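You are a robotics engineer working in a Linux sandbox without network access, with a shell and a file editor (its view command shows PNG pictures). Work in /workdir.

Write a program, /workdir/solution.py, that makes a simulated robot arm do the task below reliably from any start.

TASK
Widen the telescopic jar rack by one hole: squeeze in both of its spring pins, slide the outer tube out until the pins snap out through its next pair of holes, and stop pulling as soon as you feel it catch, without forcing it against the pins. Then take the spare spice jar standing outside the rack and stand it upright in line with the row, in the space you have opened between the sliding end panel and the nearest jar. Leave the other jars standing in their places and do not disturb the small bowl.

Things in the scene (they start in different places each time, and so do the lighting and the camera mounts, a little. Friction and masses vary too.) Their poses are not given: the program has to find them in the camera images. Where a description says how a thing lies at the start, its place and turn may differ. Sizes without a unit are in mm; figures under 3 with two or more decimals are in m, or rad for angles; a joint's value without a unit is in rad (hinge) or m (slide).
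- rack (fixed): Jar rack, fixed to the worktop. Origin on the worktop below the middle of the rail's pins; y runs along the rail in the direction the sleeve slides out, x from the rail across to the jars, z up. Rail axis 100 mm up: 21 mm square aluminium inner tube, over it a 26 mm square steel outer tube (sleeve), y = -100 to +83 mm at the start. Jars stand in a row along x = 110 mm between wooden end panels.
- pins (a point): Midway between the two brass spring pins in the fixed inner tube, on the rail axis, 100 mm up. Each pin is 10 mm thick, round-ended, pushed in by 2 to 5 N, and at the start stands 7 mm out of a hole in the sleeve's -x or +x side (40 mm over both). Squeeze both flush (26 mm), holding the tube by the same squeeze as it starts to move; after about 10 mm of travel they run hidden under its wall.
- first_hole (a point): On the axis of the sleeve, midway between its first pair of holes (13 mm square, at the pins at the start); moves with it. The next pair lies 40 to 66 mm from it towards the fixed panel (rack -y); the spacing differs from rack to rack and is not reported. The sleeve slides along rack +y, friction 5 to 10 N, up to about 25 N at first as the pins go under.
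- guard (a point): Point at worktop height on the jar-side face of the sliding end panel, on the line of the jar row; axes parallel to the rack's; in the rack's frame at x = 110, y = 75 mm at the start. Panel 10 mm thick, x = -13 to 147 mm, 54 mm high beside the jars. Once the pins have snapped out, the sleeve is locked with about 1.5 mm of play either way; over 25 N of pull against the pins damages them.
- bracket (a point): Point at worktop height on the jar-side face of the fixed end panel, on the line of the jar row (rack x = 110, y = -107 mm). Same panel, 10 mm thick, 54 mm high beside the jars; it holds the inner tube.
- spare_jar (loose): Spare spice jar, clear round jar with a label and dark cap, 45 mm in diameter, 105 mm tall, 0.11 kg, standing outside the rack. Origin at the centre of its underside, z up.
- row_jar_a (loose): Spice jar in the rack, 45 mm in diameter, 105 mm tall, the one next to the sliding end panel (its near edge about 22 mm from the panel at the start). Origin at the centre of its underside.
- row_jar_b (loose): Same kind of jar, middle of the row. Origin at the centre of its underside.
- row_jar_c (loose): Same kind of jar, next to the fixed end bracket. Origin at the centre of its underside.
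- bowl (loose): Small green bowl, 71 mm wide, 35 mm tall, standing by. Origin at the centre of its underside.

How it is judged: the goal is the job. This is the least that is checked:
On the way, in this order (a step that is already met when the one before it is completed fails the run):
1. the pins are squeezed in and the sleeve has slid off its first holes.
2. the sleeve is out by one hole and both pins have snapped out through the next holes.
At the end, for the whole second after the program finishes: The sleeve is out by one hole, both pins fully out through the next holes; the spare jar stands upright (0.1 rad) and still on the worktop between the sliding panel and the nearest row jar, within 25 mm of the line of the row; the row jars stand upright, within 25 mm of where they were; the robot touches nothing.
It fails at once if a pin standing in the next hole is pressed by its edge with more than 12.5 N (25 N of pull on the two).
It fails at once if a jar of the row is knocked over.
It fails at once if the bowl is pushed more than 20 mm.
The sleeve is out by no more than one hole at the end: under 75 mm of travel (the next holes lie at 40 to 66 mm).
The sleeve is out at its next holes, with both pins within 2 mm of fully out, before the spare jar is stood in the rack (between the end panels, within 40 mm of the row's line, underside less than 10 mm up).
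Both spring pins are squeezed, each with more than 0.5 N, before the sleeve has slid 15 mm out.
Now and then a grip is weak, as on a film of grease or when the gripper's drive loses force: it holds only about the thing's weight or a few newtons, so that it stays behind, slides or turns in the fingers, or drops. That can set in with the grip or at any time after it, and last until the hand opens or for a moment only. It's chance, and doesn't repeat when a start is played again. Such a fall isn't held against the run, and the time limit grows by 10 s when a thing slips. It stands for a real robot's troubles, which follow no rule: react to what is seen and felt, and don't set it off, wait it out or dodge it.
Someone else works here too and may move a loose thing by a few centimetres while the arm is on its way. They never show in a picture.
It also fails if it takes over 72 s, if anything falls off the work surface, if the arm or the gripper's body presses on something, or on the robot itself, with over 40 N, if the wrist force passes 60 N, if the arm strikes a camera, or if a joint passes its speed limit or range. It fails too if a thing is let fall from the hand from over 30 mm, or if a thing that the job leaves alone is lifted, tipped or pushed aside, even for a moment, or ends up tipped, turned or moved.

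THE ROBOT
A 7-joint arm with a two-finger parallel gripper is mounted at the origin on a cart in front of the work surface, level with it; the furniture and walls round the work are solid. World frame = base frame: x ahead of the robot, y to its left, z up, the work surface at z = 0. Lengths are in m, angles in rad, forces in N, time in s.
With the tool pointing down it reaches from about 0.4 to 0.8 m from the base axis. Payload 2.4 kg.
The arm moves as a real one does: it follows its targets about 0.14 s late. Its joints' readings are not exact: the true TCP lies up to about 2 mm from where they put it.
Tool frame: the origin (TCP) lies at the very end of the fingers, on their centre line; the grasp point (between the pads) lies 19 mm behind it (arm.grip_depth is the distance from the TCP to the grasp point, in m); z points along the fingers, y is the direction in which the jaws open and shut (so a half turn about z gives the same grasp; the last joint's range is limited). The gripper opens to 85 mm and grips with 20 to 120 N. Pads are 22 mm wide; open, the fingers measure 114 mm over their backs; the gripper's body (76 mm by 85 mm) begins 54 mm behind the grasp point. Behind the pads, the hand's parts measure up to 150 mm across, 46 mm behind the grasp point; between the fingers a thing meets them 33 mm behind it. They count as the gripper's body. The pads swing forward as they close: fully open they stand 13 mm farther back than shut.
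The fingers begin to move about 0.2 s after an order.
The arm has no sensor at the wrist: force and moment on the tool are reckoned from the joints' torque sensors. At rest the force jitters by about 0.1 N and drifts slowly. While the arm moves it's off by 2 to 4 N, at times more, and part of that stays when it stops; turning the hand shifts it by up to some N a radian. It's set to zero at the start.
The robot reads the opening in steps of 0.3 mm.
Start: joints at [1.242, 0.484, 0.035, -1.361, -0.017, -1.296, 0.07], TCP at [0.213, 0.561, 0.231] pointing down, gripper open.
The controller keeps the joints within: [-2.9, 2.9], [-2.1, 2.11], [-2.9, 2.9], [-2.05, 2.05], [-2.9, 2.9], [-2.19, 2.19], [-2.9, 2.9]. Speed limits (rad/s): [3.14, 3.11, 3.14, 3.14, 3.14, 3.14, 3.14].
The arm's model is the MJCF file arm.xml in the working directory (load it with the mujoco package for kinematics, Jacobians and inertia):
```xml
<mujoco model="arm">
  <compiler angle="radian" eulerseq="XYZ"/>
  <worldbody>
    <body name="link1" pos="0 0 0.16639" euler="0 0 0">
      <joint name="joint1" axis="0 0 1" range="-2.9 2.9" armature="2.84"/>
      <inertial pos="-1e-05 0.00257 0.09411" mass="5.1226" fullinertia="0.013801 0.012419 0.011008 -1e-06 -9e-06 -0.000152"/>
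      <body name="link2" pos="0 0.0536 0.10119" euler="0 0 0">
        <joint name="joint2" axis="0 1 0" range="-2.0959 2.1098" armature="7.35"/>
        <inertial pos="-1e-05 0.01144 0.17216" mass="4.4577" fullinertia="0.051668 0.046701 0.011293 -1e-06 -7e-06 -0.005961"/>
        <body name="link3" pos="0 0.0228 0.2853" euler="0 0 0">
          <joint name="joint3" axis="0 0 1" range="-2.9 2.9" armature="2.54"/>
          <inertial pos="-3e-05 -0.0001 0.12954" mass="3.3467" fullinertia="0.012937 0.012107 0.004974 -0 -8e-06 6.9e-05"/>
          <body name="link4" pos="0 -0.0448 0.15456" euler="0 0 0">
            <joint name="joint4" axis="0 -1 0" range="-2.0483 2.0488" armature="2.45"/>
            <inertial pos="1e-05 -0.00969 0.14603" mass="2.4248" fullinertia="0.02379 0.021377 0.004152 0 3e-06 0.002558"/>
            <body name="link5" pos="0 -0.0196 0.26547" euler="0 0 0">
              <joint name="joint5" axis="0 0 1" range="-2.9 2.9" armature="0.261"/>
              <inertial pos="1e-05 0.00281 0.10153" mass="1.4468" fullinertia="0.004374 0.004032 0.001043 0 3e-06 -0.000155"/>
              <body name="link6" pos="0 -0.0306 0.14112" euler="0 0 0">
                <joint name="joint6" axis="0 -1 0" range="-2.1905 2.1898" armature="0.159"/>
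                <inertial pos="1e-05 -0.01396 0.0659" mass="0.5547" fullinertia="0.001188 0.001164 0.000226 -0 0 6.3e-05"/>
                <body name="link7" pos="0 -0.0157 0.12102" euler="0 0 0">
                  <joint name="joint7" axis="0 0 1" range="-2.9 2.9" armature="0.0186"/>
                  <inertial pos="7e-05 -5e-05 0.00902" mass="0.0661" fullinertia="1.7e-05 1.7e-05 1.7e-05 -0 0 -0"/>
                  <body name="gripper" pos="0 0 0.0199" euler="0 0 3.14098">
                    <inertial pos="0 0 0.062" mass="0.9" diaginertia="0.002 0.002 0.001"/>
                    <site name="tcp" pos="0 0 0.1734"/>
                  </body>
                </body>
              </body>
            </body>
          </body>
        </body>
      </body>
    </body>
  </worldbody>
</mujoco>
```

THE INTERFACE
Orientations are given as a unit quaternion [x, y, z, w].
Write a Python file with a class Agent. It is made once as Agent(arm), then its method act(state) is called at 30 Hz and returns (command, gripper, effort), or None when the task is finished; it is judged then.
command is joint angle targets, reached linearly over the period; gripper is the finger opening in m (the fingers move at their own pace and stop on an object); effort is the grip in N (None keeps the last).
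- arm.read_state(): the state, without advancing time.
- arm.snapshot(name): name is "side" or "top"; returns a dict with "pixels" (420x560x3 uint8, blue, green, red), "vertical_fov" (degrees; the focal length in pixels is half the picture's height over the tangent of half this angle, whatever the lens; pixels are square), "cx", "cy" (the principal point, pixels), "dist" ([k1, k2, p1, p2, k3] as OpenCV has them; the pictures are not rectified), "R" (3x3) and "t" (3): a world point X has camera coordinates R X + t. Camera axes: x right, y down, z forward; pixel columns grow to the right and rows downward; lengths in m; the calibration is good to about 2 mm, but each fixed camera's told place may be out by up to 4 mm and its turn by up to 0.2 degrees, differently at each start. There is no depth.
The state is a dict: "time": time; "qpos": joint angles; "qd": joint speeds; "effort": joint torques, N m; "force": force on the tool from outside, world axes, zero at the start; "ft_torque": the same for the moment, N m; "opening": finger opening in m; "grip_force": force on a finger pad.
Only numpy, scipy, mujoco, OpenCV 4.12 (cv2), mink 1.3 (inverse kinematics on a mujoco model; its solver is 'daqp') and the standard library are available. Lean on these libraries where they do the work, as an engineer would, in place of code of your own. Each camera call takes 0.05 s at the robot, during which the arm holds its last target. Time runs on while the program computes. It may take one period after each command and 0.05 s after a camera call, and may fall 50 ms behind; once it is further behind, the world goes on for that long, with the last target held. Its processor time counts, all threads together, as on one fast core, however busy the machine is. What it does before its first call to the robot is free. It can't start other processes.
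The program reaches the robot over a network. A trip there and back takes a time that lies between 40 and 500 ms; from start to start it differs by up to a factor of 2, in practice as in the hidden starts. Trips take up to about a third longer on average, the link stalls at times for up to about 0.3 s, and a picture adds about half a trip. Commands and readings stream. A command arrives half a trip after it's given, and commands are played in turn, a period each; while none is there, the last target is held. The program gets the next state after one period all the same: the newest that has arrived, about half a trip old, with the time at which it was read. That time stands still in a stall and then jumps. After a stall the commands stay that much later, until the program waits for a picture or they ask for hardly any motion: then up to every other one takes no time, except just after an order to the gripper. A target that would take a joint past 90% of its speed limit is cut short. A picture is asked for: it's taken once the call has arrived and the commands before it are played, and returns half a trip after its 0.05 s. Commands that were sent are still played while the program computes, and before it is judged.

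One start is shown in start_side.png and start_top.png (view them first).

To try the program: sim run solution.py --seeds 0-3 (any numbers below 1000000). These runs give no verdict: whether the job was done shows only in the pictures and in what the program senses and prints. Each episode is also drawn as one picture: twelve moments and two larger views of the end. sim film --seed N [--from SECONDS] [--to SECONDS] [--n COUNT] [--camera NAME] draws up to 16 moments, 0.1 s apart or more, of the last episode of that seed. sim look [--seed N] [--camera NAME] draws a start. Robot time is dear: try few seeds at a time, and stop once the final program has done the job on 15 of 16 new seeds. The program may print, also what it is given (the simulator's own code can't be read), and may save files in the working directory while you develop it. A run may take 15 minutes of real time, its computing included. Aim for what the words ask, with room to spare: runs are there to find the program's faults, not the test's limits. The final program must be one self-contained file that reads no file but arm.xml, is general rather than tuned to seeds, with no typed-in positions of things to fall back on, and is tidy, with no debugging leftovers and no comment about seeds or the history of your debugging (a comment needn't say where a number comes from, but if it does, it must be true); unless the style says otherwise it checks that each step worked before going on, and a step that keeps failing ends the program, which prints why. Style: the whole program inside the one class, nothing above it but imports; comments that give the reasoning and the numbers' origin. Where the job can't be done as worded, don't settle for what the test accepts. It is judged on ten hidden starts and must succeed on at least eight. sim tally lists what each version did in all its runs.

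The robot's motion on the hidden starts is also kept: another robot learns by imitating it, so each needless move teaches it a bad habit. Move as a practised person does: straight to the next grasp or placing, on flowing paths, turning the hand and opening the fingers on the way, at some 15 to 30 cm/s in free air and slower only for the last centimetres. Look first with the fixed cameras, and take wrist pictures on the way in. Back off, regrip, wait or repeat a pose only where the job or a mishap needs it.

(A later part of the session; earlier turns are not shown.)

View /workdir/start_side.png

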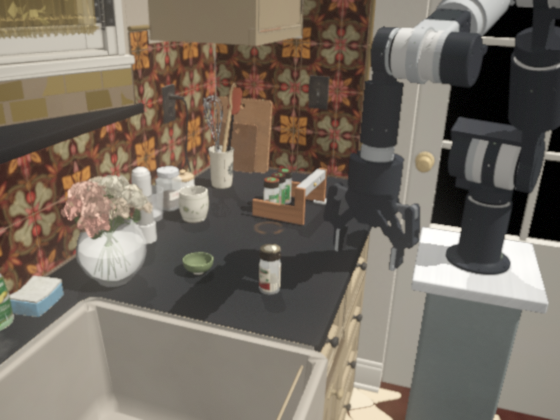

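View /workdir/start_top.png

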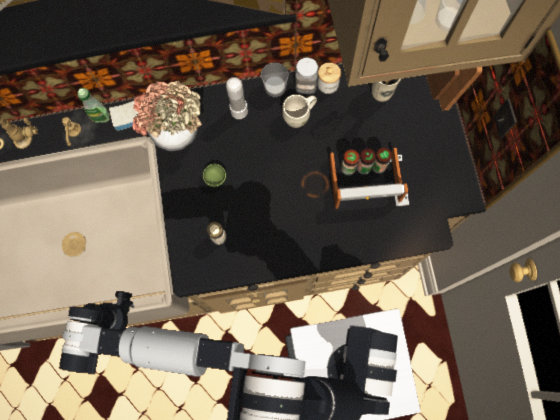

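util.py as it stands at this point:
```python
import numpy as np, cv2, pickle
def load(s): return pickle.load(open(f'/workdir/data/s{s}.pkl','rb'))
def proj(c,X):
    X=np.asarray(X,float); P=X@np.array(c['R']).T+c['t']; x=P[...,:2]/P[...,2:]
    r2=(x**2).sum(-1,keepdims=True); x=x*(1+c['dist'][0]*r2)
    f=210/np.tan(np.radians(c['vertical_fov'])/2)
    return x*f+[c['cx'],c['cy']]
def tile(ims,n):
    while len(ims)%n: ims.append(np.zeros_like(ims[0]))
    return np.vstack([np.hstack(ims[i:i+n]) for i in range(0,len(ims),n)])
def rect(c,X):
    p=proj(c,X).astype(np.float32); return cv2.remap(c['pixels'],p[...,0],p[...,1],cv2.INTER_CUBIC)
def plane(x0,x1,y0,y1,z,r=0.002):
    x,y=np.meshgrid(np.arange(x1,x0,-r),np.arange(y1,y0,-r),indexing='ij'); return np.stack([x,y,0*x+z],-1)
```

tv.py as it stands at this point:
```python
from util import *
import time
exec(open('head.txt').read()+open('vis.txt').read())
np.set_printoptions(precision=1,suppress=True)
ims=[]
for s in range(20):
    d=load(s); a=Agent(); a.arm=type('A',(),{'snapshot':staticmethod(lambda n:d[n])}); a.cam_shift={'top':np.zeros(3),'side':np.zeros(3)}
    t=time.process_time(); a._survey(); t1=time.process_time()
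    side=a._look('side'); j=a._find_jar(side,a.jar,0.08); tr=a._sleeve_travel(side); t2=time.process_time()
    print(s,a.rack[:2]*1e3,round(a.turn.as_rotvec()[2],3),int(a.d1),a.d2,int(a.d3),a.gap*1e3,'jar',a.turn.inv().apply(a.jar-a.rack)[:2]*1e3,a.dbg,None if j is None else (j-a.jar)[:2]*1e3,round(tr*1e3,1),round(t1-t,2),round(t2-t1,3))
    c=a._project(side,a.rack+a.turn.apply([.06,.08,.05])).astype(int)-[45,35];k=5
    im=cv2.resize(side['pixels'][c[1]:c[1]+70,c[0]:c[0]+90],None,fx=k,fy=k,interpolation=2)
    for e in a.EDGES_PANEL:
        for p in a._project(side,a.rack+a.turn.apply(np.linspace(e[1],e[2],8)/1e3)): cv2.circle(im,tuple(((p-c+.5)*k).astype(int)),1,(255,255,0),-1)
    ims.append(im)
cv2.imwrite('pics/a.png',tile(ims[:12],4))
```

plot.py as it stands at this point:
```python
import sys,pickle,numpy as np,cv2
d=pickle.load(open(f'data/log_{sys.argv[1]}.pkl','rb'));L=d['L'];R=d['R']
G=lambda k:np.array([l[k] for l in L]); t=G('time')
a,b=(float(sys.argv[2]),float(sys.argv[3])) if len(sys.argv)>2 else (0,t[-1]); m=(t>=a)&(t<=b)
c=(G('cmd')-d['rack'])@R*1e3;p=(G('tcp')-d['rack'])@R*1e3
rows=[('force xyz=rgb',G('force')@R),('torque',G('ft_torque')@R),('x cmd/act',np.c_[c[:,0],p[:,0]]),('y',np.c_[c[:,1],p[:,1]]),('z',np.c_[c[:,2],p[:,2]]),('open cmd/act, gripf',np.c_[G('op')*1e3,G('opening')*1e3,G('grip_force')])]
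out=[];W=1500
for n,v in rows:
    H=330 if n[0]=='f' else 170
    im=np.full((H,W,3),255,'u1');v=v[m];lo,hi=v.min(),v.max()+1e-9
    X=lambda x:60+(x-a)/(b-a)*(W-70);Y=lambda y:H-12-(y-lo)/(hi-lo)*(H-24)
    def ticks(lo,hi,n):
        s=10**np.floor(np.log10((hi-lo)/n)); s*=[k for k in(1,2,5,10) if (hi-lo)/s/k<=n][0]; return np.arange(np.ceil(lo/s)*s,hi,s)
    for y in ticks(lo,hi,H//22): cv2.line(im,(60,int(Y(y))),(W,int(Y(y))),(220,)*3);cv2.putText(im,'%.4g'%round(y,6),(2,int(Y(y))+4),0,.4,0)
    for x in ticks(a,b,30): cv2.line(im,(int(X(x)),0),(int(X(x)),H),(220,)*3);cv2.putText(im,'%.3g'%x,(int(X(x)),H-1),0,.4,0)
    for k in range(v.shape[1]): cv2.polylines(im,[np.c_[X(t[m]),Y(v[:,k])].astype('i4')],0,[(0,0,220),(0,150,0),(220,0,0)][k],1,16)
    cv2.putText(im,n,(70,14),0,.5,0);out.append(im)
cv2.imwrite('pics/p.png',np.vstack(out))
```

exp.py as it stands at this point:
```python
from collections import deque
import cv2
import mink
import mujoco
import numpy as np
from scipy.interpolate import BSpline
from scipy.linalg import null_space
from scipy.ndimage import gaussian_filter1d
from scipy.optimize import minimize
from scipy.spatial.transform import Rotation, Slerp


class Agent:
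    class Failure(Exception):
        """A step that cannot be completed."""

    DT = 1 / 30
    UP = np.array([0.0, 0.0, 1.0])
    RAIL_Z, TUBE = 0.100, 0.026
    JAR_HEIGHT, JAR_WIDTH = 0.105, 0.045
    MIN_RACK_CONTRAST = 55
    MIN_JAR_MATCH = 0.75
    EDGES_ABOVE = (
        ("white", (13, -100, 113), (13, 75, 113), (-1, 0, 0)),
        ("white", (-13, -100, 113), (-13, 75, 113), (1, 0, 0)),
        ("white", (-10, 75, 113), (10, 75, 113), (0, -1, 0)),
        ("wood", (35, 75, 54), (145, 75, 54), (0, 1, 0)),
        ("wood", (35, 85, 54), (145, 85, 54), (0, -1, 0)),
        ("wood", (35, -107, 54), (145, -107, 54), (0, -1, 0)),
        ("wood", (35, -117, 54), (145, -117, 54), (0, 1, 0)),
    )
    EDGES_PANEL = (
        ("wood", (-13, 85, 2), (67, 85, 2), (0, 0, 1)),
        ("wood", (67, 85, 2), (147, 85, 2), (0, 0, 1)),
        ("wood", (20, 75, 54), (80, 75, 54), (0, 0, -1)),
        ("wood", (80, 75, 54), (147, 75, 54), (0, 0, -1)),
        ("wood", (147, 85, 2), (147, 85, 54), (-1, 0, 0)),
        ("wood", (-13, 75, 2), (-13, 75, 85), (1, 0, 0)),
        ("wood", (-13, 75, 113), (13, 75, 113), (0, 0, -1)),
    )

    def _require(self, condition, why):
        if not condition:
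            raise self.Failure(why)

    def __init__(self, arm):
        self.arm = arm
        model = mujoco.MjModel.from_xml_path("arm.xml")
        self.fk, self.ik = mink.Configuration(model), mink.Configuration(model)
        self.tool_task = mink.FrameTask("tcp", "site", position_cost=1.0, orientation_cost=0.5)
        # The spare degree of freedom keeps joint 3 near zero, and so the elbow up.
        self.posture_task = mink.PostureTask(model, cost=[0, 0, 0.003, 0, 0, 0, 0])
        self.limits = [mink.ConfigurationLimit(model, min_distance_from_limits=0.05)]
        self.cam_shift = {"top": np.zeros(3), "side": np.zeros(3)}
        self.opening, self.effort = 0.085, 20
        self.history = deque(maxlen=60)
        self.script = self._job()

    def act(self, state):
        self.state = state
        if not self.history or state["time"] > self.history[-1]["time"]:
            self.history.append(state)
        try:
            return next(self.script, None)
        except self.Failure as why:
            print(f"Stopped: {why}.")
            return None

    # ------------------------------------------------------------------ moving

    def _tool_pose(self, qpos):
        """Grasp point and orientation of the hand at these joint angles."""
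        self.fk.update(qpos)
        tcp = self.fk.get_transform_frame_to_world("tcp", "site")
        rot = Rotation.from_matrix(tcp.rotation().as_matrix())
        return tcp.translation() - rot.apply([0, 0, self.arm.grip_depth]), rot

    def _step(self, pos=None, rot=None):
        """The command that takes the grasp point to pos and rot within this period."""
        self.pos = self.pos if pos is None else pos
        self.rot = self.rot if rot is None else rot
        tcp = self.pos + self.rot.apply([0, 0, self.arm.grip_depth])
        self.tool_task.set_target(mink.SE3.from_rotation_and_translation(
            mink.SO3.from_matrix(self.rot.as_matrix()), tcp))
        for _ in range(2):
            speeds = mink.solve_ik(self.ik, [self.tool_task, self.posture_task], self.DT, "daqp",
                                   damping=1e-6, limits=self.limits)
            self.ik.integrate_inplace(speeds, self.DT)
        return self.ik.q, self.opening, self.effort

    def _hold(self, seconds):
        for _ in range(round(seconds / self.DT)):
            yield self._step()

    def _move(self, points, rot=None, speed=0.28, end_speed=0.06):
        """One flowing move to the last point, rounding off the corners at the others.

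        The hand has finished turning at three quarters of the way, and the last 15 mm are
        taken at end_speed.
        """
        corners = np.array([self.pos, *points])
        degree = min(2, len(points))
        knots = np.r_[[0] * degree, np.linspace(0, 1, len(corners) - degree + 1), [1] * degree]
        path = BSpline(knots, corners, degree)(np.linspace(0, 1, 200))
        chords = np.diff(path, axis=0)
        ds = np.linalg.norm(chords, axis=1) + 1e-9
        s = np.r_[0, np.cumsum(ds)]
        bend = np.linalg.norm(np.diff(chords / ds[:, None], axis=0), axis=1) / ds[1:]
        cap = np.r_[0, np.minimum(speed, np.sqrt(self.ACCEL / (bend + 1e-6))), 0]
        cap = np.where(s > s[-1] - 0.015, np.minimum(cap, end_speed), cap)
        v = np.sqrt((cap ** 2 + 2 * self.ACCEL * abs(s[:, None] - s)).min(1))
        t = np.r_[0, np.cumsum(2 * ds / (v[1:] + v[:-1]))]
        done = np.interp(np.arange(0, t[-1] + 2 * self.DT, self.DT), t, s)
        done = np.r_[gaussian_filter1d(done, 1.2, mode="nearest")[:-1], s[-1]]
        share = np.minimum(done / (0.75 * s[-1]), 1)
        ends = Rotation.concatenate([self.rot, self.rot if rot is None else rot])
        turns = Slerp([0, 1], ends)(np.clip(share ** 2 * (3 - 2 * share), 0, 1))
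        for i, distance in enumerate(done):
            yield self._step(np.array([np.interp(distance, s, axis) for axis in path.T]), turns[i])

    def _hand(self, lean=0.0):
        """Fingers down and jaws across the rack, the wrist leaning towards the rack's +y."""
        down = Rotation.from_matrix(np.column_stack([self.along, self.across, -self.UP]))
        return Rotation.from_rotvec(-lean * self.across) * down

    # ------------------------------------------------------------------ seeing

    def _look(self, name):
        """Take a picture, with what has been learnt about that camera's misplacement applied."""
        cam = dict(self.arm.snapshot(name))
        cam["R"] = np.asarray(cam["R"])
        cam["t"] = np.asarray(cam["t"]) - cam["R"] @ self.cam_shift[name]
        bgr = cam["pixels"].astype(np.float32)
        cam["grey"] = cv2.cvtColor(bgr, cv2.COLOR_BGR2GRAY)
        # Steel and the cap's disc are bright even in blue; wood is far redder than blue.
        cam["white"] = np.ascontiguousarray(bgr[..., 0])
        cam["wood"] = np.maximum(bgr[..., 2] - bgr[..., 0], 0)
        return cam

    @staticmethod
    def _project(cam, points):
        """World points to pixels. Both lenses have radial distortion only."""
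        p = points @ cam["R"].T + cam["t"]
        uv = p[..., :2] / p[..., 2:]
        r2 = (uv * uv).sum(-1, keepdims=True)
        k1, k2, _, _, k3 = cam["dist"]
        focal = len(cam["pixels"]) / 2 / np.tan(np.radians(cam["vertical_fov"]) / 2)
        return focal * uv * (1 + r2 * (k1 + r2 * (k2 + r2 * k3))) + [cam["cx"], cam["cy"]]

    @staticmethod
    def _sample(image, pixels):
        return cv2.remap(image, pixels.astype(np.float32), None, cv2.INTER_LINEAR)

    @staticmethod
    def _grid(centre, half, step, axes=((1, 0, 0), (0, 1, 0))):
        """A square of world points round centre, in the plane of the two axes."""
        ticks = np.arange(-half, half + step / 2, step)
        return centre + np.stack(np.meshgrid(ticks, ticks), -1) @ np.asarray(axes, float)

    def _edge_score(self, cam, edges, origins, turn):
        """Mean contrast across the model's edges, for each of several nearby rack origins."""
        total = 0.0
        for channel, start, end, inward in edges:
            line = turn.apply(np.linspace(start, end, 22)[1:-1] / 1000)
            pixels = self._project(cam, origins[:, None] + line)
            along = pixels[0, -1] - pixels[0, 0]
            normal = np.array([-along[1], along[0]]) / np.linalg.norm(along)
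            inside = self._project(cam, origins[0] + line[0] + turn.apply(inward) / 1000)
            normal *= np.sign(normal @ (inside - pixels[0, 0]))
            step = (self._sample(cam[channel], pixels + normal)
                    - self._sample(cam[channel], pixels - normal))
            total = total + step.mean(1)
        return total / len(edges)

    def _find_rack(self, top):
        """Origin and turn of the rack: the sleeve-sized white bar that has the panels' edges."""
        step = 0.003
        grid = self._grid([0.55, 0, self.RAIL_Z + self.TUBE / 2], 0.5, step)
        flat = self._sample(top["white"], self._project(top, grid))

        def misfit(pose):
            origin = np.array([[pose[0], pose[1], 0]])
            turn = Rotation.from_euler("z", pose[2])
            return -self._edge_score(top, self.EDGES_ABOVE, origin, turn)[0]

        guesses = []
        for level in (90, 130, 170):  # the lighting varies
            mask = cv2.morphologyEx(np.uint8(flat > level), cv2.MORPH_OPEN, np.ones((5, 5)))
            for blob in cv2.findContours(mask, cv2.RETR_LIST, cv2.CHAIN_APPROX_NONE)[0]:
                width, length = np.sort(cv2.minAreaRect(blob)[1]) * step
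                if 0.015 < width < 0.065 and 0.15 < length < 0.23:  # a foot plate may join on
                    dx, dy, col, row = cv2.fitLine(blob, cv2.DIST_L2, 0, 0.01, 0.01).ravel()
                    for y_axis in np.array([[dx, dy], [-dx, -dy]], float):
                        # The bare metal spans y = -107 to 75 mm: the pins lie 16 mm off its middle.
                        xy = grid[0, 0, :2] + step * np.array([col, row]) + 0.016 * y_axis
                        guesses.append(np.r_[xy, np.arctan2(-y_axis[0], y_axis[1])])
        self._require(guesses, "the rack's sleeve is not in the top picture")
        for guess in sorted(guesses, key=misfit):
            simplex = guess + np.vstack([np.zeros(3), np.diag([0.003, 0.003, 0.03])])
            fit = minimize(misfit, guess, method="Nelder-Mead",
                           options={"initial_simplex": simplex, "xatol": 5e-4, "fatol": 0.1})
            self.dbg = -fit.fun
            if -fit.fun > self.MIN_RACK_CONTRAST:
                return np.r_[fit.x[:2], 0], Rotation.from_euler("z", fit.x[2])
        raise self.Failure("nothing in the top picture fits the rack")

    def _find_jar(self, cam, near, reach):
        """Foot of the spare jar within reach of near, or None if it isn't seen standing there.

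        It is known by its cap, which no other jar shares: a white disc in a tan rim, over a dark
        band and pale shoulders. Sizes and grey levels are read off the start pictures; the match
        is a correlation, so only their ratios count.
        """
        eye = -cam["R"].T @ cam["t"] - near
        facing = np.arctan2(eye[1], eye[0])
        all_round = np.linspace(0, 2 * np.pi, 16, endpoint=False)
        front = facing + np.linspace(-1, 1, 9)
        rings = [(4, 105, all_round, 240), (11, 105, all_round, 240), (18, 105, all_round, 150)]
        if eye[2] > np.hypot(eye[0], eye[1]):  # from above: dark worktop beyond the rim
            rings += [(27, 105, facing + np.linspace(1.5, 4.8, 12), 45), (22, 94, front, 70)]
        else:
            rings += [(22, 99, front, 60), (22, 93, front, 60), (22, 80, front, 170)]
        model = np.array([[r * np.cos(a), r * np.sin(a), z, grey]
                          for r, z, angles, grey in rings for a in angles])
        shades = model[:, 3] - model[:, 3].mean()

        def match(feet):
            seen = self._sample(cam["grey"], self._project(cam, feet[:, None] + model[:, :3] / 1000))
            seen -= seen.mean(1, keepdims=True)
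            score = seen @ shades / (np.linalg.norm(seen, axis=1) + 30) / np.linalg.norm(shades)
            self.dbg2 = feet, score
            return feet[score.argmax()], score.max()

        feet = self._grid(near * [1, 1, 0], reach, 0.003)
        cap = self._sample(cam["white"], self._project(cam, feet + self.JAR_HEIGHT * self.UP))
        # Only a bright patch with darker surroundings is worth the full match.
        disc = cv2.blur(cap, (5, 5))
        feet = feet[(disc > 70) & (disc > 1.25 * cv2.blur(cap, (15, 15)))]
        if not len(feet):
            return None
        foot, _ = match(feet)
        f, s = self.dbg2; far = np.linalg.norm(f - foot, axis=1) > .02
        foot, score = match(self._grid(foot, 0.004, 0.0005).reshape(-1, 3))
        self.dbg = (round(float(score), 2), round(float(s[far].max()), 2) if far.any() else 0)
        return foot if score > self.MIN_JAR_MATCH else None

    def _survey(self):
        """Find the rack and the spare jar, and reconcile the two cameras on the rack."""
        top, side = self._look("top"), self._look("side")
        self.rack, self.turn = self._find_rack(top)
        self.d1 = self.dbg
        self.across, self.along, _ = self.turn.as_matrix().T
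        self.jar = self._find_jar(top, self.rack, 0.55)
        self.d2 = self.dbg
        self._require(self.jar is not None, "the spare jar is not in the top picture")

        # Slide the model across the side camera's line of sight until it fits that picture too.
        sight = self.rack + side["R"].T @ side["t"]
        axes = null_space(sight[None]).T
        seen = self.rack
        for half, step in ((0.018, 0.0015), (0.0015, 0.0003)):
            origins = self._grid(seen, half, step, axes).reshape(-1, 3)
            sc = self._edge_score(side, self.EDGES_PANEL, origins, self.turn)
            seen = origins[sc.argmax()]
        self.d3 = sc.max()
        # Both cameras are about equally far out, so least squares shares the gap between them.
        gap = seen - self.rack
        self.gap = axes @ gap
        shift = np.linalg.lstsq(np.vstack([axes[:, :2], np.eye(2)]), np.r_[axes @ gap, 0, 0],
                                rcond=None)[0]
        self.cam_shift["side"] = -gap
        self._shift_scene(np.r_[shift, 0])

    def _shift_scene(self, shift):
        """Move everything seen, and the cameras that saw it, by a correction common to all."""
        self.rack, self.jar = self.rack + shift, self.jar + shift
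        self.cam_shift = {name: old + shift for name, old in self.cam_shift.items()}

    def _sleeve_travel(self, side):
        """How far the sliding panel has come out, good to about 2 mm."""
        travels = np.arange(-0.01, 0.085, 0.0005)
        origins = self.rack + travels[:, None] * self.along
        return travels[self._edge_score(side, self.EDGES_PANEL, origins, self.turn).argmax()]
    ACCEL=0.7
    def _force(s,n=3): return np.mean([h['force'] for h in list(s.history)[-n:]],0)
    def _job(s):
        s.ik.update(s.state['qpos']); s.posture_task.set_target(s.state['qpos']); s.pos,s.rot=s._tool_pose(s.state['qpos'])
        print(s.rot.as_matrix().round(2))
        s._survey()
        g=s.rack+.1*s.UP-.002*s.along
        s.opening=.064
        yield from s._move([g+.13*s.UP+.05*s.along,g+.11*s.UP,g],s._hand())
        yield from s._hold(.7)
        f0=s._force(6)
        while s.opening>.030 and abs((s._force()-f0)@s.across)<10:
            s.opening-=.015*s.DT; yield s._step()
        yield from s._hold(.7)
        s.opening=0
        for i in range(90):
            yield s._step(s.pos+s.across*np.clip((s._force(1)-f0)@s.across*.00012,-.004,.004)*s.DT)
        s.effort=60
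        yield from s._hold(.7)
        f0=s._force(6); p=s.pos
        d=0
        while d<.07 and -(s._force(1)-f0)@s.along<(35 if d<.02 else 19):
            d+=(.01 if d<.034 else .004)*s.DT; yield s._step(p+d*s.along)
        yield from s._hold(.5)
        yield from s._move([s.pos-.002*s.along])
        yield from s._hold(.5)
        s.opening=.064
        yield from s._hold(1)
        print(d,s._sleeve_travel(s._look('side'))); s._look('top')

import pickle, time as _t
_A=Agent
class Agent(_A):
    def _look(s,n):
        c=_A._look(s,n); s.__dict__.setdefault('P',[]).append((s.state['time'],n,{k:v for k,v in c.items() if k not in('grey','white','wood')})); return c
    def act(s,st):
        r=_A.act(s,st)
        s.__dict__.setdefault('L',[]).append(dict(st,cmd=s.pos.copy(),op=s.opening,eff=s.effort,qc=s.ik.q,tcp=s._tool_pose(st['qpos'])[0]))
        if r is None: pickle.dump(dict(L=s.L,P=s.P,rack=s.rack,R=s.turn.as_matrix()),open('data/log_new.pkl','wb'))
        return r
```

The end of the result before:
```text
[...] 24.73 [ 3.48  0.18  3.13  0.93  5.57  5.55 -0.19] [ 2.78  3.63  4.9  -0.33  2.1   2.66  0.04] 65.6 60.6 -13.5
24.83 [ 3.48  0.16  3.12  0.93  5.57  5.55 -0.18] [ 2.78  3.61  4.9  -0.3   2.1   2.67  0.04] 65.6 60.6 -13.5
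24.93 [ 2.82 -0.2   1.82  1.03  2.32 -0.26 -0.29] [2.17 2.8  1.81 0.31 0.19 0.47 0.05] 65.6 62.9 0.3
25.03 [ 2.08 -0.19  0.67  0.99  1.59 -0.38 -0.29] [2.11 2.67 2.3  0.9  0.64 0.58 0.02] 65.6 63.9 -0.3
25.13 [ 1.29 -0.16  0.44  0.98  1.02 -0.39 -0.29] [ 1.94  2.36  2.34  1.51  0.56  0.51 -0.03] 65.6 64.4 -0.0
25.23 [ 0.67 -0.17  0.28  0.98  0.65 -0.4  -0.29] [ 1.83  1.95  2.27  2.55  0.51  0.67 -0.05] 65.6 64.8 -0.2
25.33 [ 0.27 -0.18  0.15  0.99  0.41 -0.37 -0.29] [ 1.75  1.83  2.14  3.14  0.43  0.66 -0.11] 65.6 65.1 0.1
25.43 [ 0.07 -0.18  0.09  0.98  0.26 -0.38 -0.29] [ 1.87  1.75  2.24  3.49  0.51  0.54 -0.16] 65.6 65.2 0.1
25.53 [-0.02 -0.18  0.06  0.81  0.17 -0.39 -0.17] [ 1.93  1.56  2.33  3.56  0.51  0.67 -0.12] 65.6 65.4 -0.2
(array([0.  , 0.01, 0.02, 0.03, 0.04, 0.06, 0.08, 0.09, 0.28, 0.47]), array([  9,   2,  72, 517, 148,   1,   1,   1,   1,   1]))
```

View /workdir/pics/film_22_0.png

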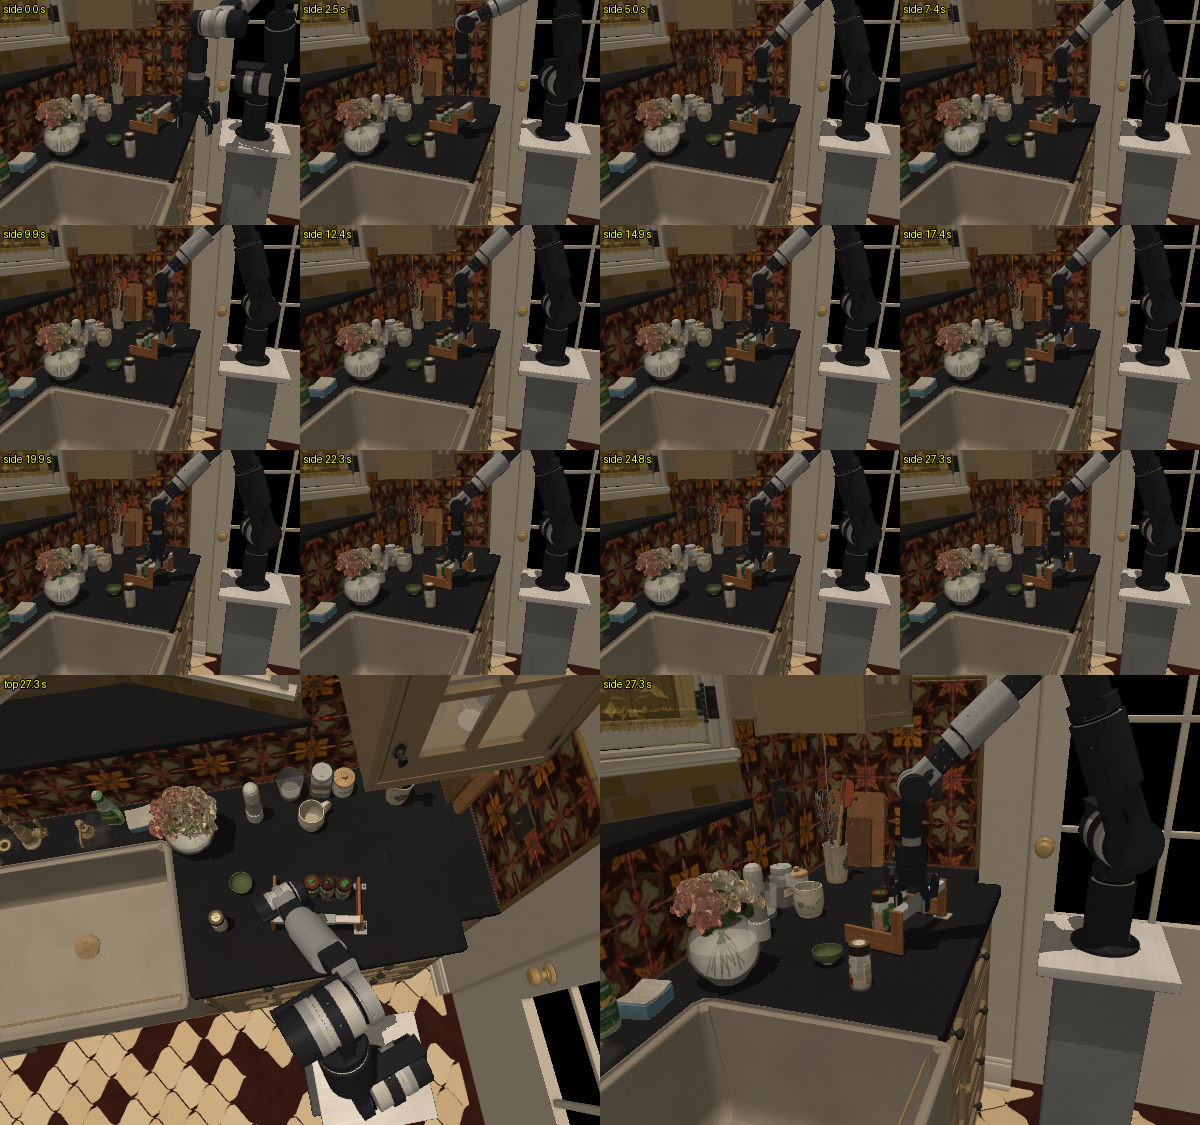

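```bash
cd /workdir; python - <<'E'
v=open('vis.txt').read()
a=v.index('    def _find_jar'); b=v.index('    def _shift_scene')
v=v[:a]+'''    def _jar_match(self, cam, feet):
        """How like the spare jar the picture looks (-1 to 1), for a jar standing at each of feet.

        It is known by its cap, which no other jar shares: a white disc in a tan rim, over a dark
        band and pale shoulders. The rings (radius and height in mm, angles, grey level) are read
        off the start pictures; the match is a correlation, so the lighting drops out.
        """
        eye = -cam["R"].T @ cam["t"] - feet.mean(0)
        facing = np.arctan2(eye[1], eye[0])
        all_round = np.linspace(0, 2 * np.pi, 16, endpoint=False)
        front = facing + np.linspace(-1, 1, 9)
        rings = [(4, 105, all_round, 240), (11, 105, all_round, 240), (18, 105, all_round, 150)]
        if eye[2] > np.hypot(eye[0], eye[1]):  # from above, dark worktop shows beyond the rim
            rings += [(27, 105, facing + np.linspace(1.5, 4.8, 12), 45), (22, 94, front, 70)]
        else:
            rings += [(22, 99, front, 60), (22, 93, front, 60), (22, 80, front, 170)]
        model = np.array([[r * np.cos(a), r * np.sin(a), z, grey]
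                          for r, z, angles, grey in rings for a in angles])
        shades = model[:, 3] - model[:, 3].mean()
        seen = self._sample(cam["grey"], self._project(cam, feet[:, None] + model[:, :3] / 1000))
        seen -= seen.mean(1, keepdims=True)
        # The added 30 keeps mere noise on a plain surface from correlating.
        return seen @ shades / (np.linalg.norm(seen, axis=1) + 30) / np.linalg.norm(shades)

    def _find_jar(self, cams, near, reach):
        """Foot of the spare jar if all of cams show it standing within reach of near, else None."""
        feet = self._grid(near * [1, 1, 0], reach, 0.003)
        caps = self._project(cams[0], feet + self.JAR_HEIGHT * self.UP)
        # Only a bright patch with darker surroundings is worth the full match.
        disc = cv2.blur(self._sample(cams[0]["white"], caps), (5, 5))
        feet = feet[(disc > 50) & (disc > 1.15 * cv2.blur(disc, (15, 15)))]
        if not len(feet):
            return None
        for _ in range(2):  # coarse, then fine
            score = np.mean([self._jar_match(cam, feet) for cam in cams], 0)
            foot = feet[score.argmax()]
            far = np.linalg.norm(feet - foot, axis=1) > .02 #DBG
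            if far.any(): second = score[far].max() #DBG
            feet = self._grid(foot, 0.004, 0.0005).reshape(-1, 3)
        print("jar", len(cams), foot.round(4), score.max().round(2), round(locals().get("second", 0), 2)) #DBG
        return foot if score.max() > self.MIN_JAR_MATCH else None

    def _find_bowl(self, top):
        """Foot of the bowl: the greenest bowl-sized patch near the spare jar."""
        grid = self._grid(self.jar + 0.03 * self.UP, 0.2, 0.004)
        blue, green, red = self._sample(top["pixels"], self._project(top, grid)).T.astype(float)
        share = cv2.blur(np.float32((green > 1.04 * red) & (green > 1.3 * blue)).T, (17, 17))
        return grid.reshape(-1, 3)[share.argmax()] * [1, 1, 0]

    def _survey(self):
        """Find the rack, the spare jar and the bowl, and reconcile the cameras on the rack."""
        top, side = self._look("top"), self._look("side")
        self.rack, self.turn = self._find_rack(top)
        self.across, self.along, _ = self.turn.as_matrix().T

        # Slide the model across the side camera's line of sight until it fits that picture too.
        axes = null_space([self.rack + side["R"].T @ side["t"]]).T
        seen = self.rack
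        for half, step in ((0.018, 0.0015), (0.0015, 0.0003)):
            origins = self._grid(seen, half, step, axes).reshape(-1, 3)
            seen = origins[self._edge_score(side, self.EDGES_PANEL, origins, self.turn).argmax()]
        gap = seen - self.rack
        self.cam_shift["side"] = -gap
        side["t"] = side["t"] + side["R"] @ gap

        self.jar = self._find_jar([top, side], self.rack, 0.6)
        self._require(self.jar is not None, "the spare jar is not in the pictures")
        self.bowl = self._find_bowl(top)
        # Both cameras are about equally far out, so least squares shares the gap between them.
        shift = np.linalg.lstsq(np.vstack([axes[:, :2], np.eye(2)]), np.r_[axes @ gap, 0, 0])[0]
        self._shift_scene(np.r_[shift, 0])

'''+v[b:]
v=v.replace("            self.dbg = -fit.fun\n","")
v=v.replace("self.rack, self.jar = self.rack + shift, self.jar + shift","self.rack, self.jar, self.bowl = self.rack + shift, self.jar + shift, self.bowl + shift")
open('vis.txt','w').write(v)
m=open('mot.txt').read()
m+='''    def _in_rack(self, point):
        return self.turn.apply(point - self.rack, inverse=True)

    def _measured(self):
        """Where the joints' readings put the grasp point."""
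        return self._tool_pose(self.state["qpos"])[0]

    def _force(self, samples):
        return np.mean([state["force"] for state in list(self.history)[-samples:]], 0)

    def _wait(self, done, seconds=1.5):
        """Hold still until done() or the time is up; returns done()."""
        for _ in range(round(seconds / self.DT)):
            if done():
                break
            yield self._step()
        return done()

    def _arrive(self, within):
        return (yield from self._wait(lambda: np.linalg.norm(self._measured() - self.pos) < within))

    def _close_on(self, width):
        """Close with the least grip; returns whether something that wide is firmly held."""
        self.opening, self.effort = 0.0, self.LIGHT_GRIP
        return (yield from self._wait(lambda: self.state["grip_force"] > self.LIGHT_GRIP / 2
                                      and abs(self.state["opening"] - width) < 0.005))

    def _let_go(self, width, opening=0.085):
        self.opening = opening
        yield from self._wait(lambda: self.state["opening"] > width + 0.004)

'''
m=m.replace('''    def _hold(self, seconds):
        for _ in range(round(seconds / self.DT)):
            yield self._step()

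''','')
open('mot.txt','w').write(m)
h=open('head.txt').read()
h=h.replace("    MIN_RACK","""    ROW_X = 0.110
    ACCEL = 0.7
    LIGHT_GRIP, PULL_GRIP = 20, 60
    JAR_GRIP_Z = 0.086
    LEAN = 0.26
    MIN_RACK""",1)
open('head.txt','w').write("from collections import deque\n\n"+h)
E
cat > job.txt <<'E'
    # ------------------------------------------------------------------ the job

    def _job(self):
        qpos = self.state["qpos"]
        self.ik.update(qpos)
        self.posture_task.set_target(qpos)
        self.pos, self.rot = self._tool_pose(qpos)
        self._survey()
        print("rack", self.rack.round(3), "jar", self._in_rack(self.jar).round(3), "bowl", self._in_rack(self.bowl).round(3)) #DBG
        if self._in_panels_way(self.jar, 0.0):
            yield from self._transfer_jar(self._spot_aside())
        travel = yield from self._widen_rack()
        # Midway between the nearest row jar's edge (y = 53 mm) and the panel (75 mm + travel).
        yield from self._transfer_jar(self.rack + self.turn.apply([self.ROW_X, 0.064 + travel / 2, 0]))

    def _in_panels_way(self, feet, margin):
        """Whether the sliding panel, out as far as it may go (y = 153 mm), would shove a jar."""
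        x, y, _ = self._in_rack(feet).T
        return np.hypot(x - np.clip(x, -0.013, 0.147),
                        np.maximum(y - 0.153, 0)) < self.JAR_WIDTH / 2 + margin

    def _spot_aside(self):
        """The nearest place for the jar that is 15 mm clear of the panel's way and of the bowl."""
        spots = self._grid(self.jar, 0.12, 0.005).reshape(-1, 3)
        spots = spots[~self._in_panels_way(spots, 0.015)
                      & (np.linalg.norm(spots - self.bowl, axis=1) > 0.073)]
        return spots[np.linalg.norm(spots - self.jar, axis=1).argmin()]

    def _way_up(self):
        """Corners that lift the fingers straight out of the rack before they go anywhere."""
        if self.pos[2] > 0.13:
            return []
        return [self.pos + 0.02 * self.UP, np.r_[self.pos[:2], 0.175]]

    # ------------------------------------------------------------------ the sleeve

    def _widen_rack(self):
        """Pull the sleeve out to its next holes; returns how far it came."""
        travel, grip_y = 0.0, -0.002
        misses = iter((0.007, -0.007))
        goal = self.rack + grip_y * self.along + self.RAIL_Z * self.UP
        self.opening = 0.066
        yield from self._move([*self._way_up(), goal + 0.09 * self.UP, goal + 0.015 * self.UP, goal], self._hand())
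        for _ in range(5):
            outcome = yield from self._grip_and_pull(travel)
            hand = self._measured()
            self.opening = 0.066
            yield from self._move([hand])
            yield from self._let_go(self.TUBE, 0.066)
            side = self._look("side")
            travel = self._sleeve_travel(side)
            print(self.state["time"], outcome, "camera", travel.round(4), "hand", self._in_rack(hand).round(4)) #DBG
            if outcome == "stopped" and 0.036 < travel < 0.073:
                self._refresh_jar(side)
                return travel
            print(f"The pull {outcome} at {travel * 1000:.0f} mm; gripping again.")
            if travel > 0.012:
                y = min(self._in_rack(hand)[1], travel + 0.03)
            else:
                if outcome == "stopped":
                    grip_y = -0.002 + next(misses, 0.0)
                y = grip_y
            yield from self._move([self.rack + y * self.along + self.RAIL_Z * self.UP])
        raise self.Failure("the sleeve would not latch in its next holes")

    def _grip_and_pull(self, travel):
        yield from self._arrive(0.004)
        self.opening, self.effort = 0.0, self.LIGHT_GRIP
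        yield from self._wait(lambda: self.state["opening"] < 0.062)
        unloaded = self._force(3)
        if not (yield from self._close_on(self.TUBE)):
            return "slipped"
        self.effort = self.PULL_GRIP
        for _ in range(9):
            yield self._step(self.pos + 0.3 * ((self._measured() - self.pos) @ self.across) * self.across)
        print("dx", self._in_rack(self._measured()).round(4)) #DBG
        zero = self._measured() @ self.along - travel
        start = mark = travel
        target = self.pos @ self.along - zero
        moved_at, speed = self.state["time"], 0.0
        drag, snap_at, trusted = [], None, travel + 0.012
        while True:
            hand = self._measured()
            travel = hand @ self.along - zero
            pull = (unloaded - self._force(2)) @ self.along
            if travel > mark + 0.0004:
                mark, moved_at = travel, self.state["time"]
                if travel > max(0.012, start + 0.002) and snap_at is None:
                    drag.append(pull)
            still = self.state["time"] - moved_at
            friction = np.median(drag[-30:]) if len(drag) > 5 else None
            if still > 2 or (travel > 0.034 and still > 0.06
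                             and pull > (15 if friction is None else friction + 3)):
                print("catch", friction, pull, still, snap_at) #DBG
                self._shift_scene(self._in_rack(hand)[0] * self.across)
                return "stopped"
            if snap_at is None and friction is not None and pull < friction - 3.5:
                snap_at = travel
            if travel > trusted and (travel > 0.07 or (len(drag) > 5 and max(drag[-6:]) < 3.5)
                                     or (snap_at is not None and travel > snap_at + 0.012)):
                seen = self._sleeve_travel(self._look("side"))
                self.state = self.arm.read_state()
                print("doubt", travel, seen, friction, snap_at) #DBG
                self._require(seen < 0.073, "the sleeve ran past its next holes")
                if seen < self._measured() @ self.along - zero - 0.004:
                    return "slipped"
                snap_at, trusted, speed = None, max(min(seen + 0.02, 0.07), travel + 0.003), 0.0
            if travel < 0.006:
                wanted = 0.016 * np.clip((30 - pull) / 20, 0, 1)
            elif target < 0.036:
                wanted = 0.03
            else:
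                wanted = 0.009 if snap_at is None else 0.004
            speed += np.clip(wanted - speed, -0.004, 0.004)
            limit = min(travel + 0.017, max(travel, 0.038) + 0.009)
            advance = np.clip(limit - target, 0, speed * self.DT)
            target += advance
            yield self._step(self.pos + advance * self.along
                             + 0.05 * ((hand - self.pos) @ self.across) * self.across)

    # ------------------------------------------------------------------ the jar

    def _refresh_jar(self, side):
        seen = self._find_jar([side], self.jar, 0.1)
        if seen is not None and np.linalg.norm(seen - self.jar) > 0.006:
            self.jar = seen
        return seen is not None

    def _transfer_jar(self, spot):
        for _ in range(4):
            if (yield from self._pick_jar()) and (yield from self._place_jar(spot)):
                return
            print("The jar did not get there; looking for it.", self.state["time"])
            yield from self._let_go(self.JAR_WIDTH)
            yield from self._move([np.r_[self.pos[:2], 0.19]])
            self._look("top") #DBG
            self.jar = self._find_jar([self._look("side")], self.pos, 0.3)
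            self._require(self.jar is not None, "the spare jar is lost")
        raise self.Failure("the spare jar could not be moved")

    def _pick_jar(self):
        self.opening = 0.085
        yield from self._move([*self._way_up(), self.jar + 0.14 * self.UP], self._hand(self.LEAN), end_speed=0.28)
        if not self._refresh_jar(self._look("side")):
            return False
        yield from self._move([self.jar + 0.14 * self.UP, self.jar + 0.11 * self.UP, self.jar + self.JAR_GRIP_Z * self.UP])
        yield from self._arrive(0.008)
        return (yield from self._close_on(self.JAR_WIDTH))

    def _place_jar(self, spot):
        goal = spot + self.JAR_GRIP_Z * self.UP
        x, y, _ = self._in_rack(np.linspace(self.jar, spot, 50)).T
        if np.any((abs(x) < 0.05) & (y < 0.19)) and y[-1] < 0.15:
            rise = 0.15
        else:
            rise = 0.11 if y[-1] < 0.15 else 0.04
        over = goal + min(rise, 0.05) * self.UP
        for command in self._move([self.pos + 0.25 * rise * self.UP, self.pos + rise * self.UP, goal + rise * self.UP, over+0.005*self.UP, over], end_speed=0.28):
            yield command
            if self.state["opening"] < self.JAR_WIDTH - 0.012:
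                return False
        self._look("side") #DBG
        yield from self._move([goal - 0.001 * self.UP], end_speed=0.04)
        yield from self._arrive(0.004)
        yield from self._let_go(self.JAR_WIDTH, 0.07)
        yield from self._move([spot + 0.15 * self.UP], end_speed=0.28)
        self.jar = spot
        return self._refresh_jar(self._look("side")) and np.linalg.norm(self.jar - spot) < 0.018

E
cat > mk.sh <<'E'
cat head.txt init.txt job.txt mot.txt vis.txt log.txt > dev.py
E
cat > run.sh <<'E'
for s in "$@"; do sim run dev.py --seeds $s | grep -v "^1 run"; mv data/log_new.pkl data/log_$s.pkl; done
E
sh mk.sh
cat > tv.py <<'E'
from util import *
exec(open('dev.py').read())
for s in range(20):
    d=load(s); a=_A(type('A',(),{'snapshot':staticmethod(lambda n:d[n])})); a._survey(); print(s,a._in_rack(a.bowl).round(3),a._in_panels_way(a.jar,0),a._in_rack(a._spot_aside()).round(3))
E
python tv.py | paste - -; sh run.sh 1; python plot.py 1
```

View /workdir/pics/p.png

```text
jar 2 [0.5046 0.3594 0.    ] 0.95 0.8	0 [0.13  0.245 0.   ] False [-0.001  0.304  0.   ]
jar 2 [0.3652 0.4249 0.    ] 0.94 0.82	1 [-0.3    0.138  0.   ] False [-0.068  0.3    0.   ]
jar 2 [0.3917 0.2282 0.    ] 0.93 0.73	2 [-0.176  0.167  0.   ] False [-0.138  0.259  0.   ]
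jar 2 [0.5273 0.3139 0.    ] 0.94 0.83	3 [0.18 0.2  0.  ] False [0.061 0.248 0.   ]
jar 2 [0.4703 0.2386 0.    ] 0.95 0.83	4 [0.201 0.25  0.   ] True [0.027 0.191 0.   ]
jar 2 [0.5469 0.2295 0.    ] 0.94 0.87	5 [0.133 0.345 0.   ] False [0.043 0.276 0.   ]
jar 2 [0.3405 0.3438 0.    ] 0.94 0.8	6 [-0.291  0.173  0.   ] False [-0.103  0.384  0.   ]
jar 2 [0.5287 0.3456 0.    ] 0.95 0.87	7 [0.076 0.222 0.   ] False [-0.006  0.273  0.   ]
jar 2 [0.4982 0.3279 0.    ] 0.94 0.83	8 [0.16  0.165 0.   ] False [0.019 0.2   0.   ]
jar 2 [0.6056 0.2493 0.    ] 0.95 0.85	9 [0.14  0.247 0.   ] True [0.066 0.194 0.   ]
jar 2 [0.4501 0.3465 0.    ] 0.94 0.76	10 [0.154 0.235 0.   ] False [-0.02   0.294  0.   ]
jar 2 [0.5431 0.2651 0.    ] 0.93 0.67	11 [0.183 0.252 0.   ] False [-0.002  0.216  0.   ]
jar 2 [0.4904 0.2468 0.    ] 0.95 0.85	12 [0.199 0.394 0.   ] False [0.029 0.257 0.   ]
jar 2 [0.3591 0.3365 0.    ] 0.95 0.83	13 [-0.292  0.039  0.   ] False [-0.112  0.258  0.   ]
jar 2 [0.3949 0.2608 0.    ] 0.94 0.82	14 [-0.346  0.012  0.   ] False [-0.12   0.182  0.   ]
jar 2 [0.367  0.4088 0.    ] 0.95 0.85	15 [-0.314  0.206  0.   ] False [-0.155  0.44   0.   ]
jar 2 [0.4611 0.3389 0.    ] 0.95 0.87	16 [0.03  0.174 0.   ] False [-0.115  0.241  0.   ]
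jar 2 [0.5564 0.2572 0.    ] 0.94 0.78	17 [0.12  0.445 0.   ] False [0.047 0.393 0.   ]
jar 2 [0.5069 0.3569 0.    ] 0.95 0.81	18 [0.095 0.366 0.   ] False [-0.026  0.362  0.   ]
jar 2 [0.4892 0.3588 0.    ] 0.95 0.81	19 [0.081 0.306 0.   ] False [-0.069  0.324  0.   ]
seed 1: ran (19.17 s, 0.24 s of it while the program computed)
  peaks (forces smoothed over 0.04 s; joint_speed as a share of its limit): {'wrist_N': 20.67, 'joint_speed': 0.32}
  printed:
    jar 2 [0.3652 0.4249 0.    ] 0.94 0.82
    rack [0.484 0.139 0.   ] jar [-0.068  0.3    0.   ] bowl [-0.3    0.138  0.   ]
    dx [ 0.002  -0.0017  0.1008]
    catch 8.767921267244594 12.097524141858933 0.2917000000000005 0.04449071234797564
    9.275 stopped camera 0.049 hand [0.     0.0479 0.1007]
    jar 1 [0.3676 0.425  0.    ] 0.95 0.76
    jar 1 [0.3676 0.425  0.    ] 0.95 0.76
    jar 1 [0.5795 0.2478 0.    ] 0.94 0.78
seed 1 drawn, picture: /workdir/pics/film_23_1.png
```

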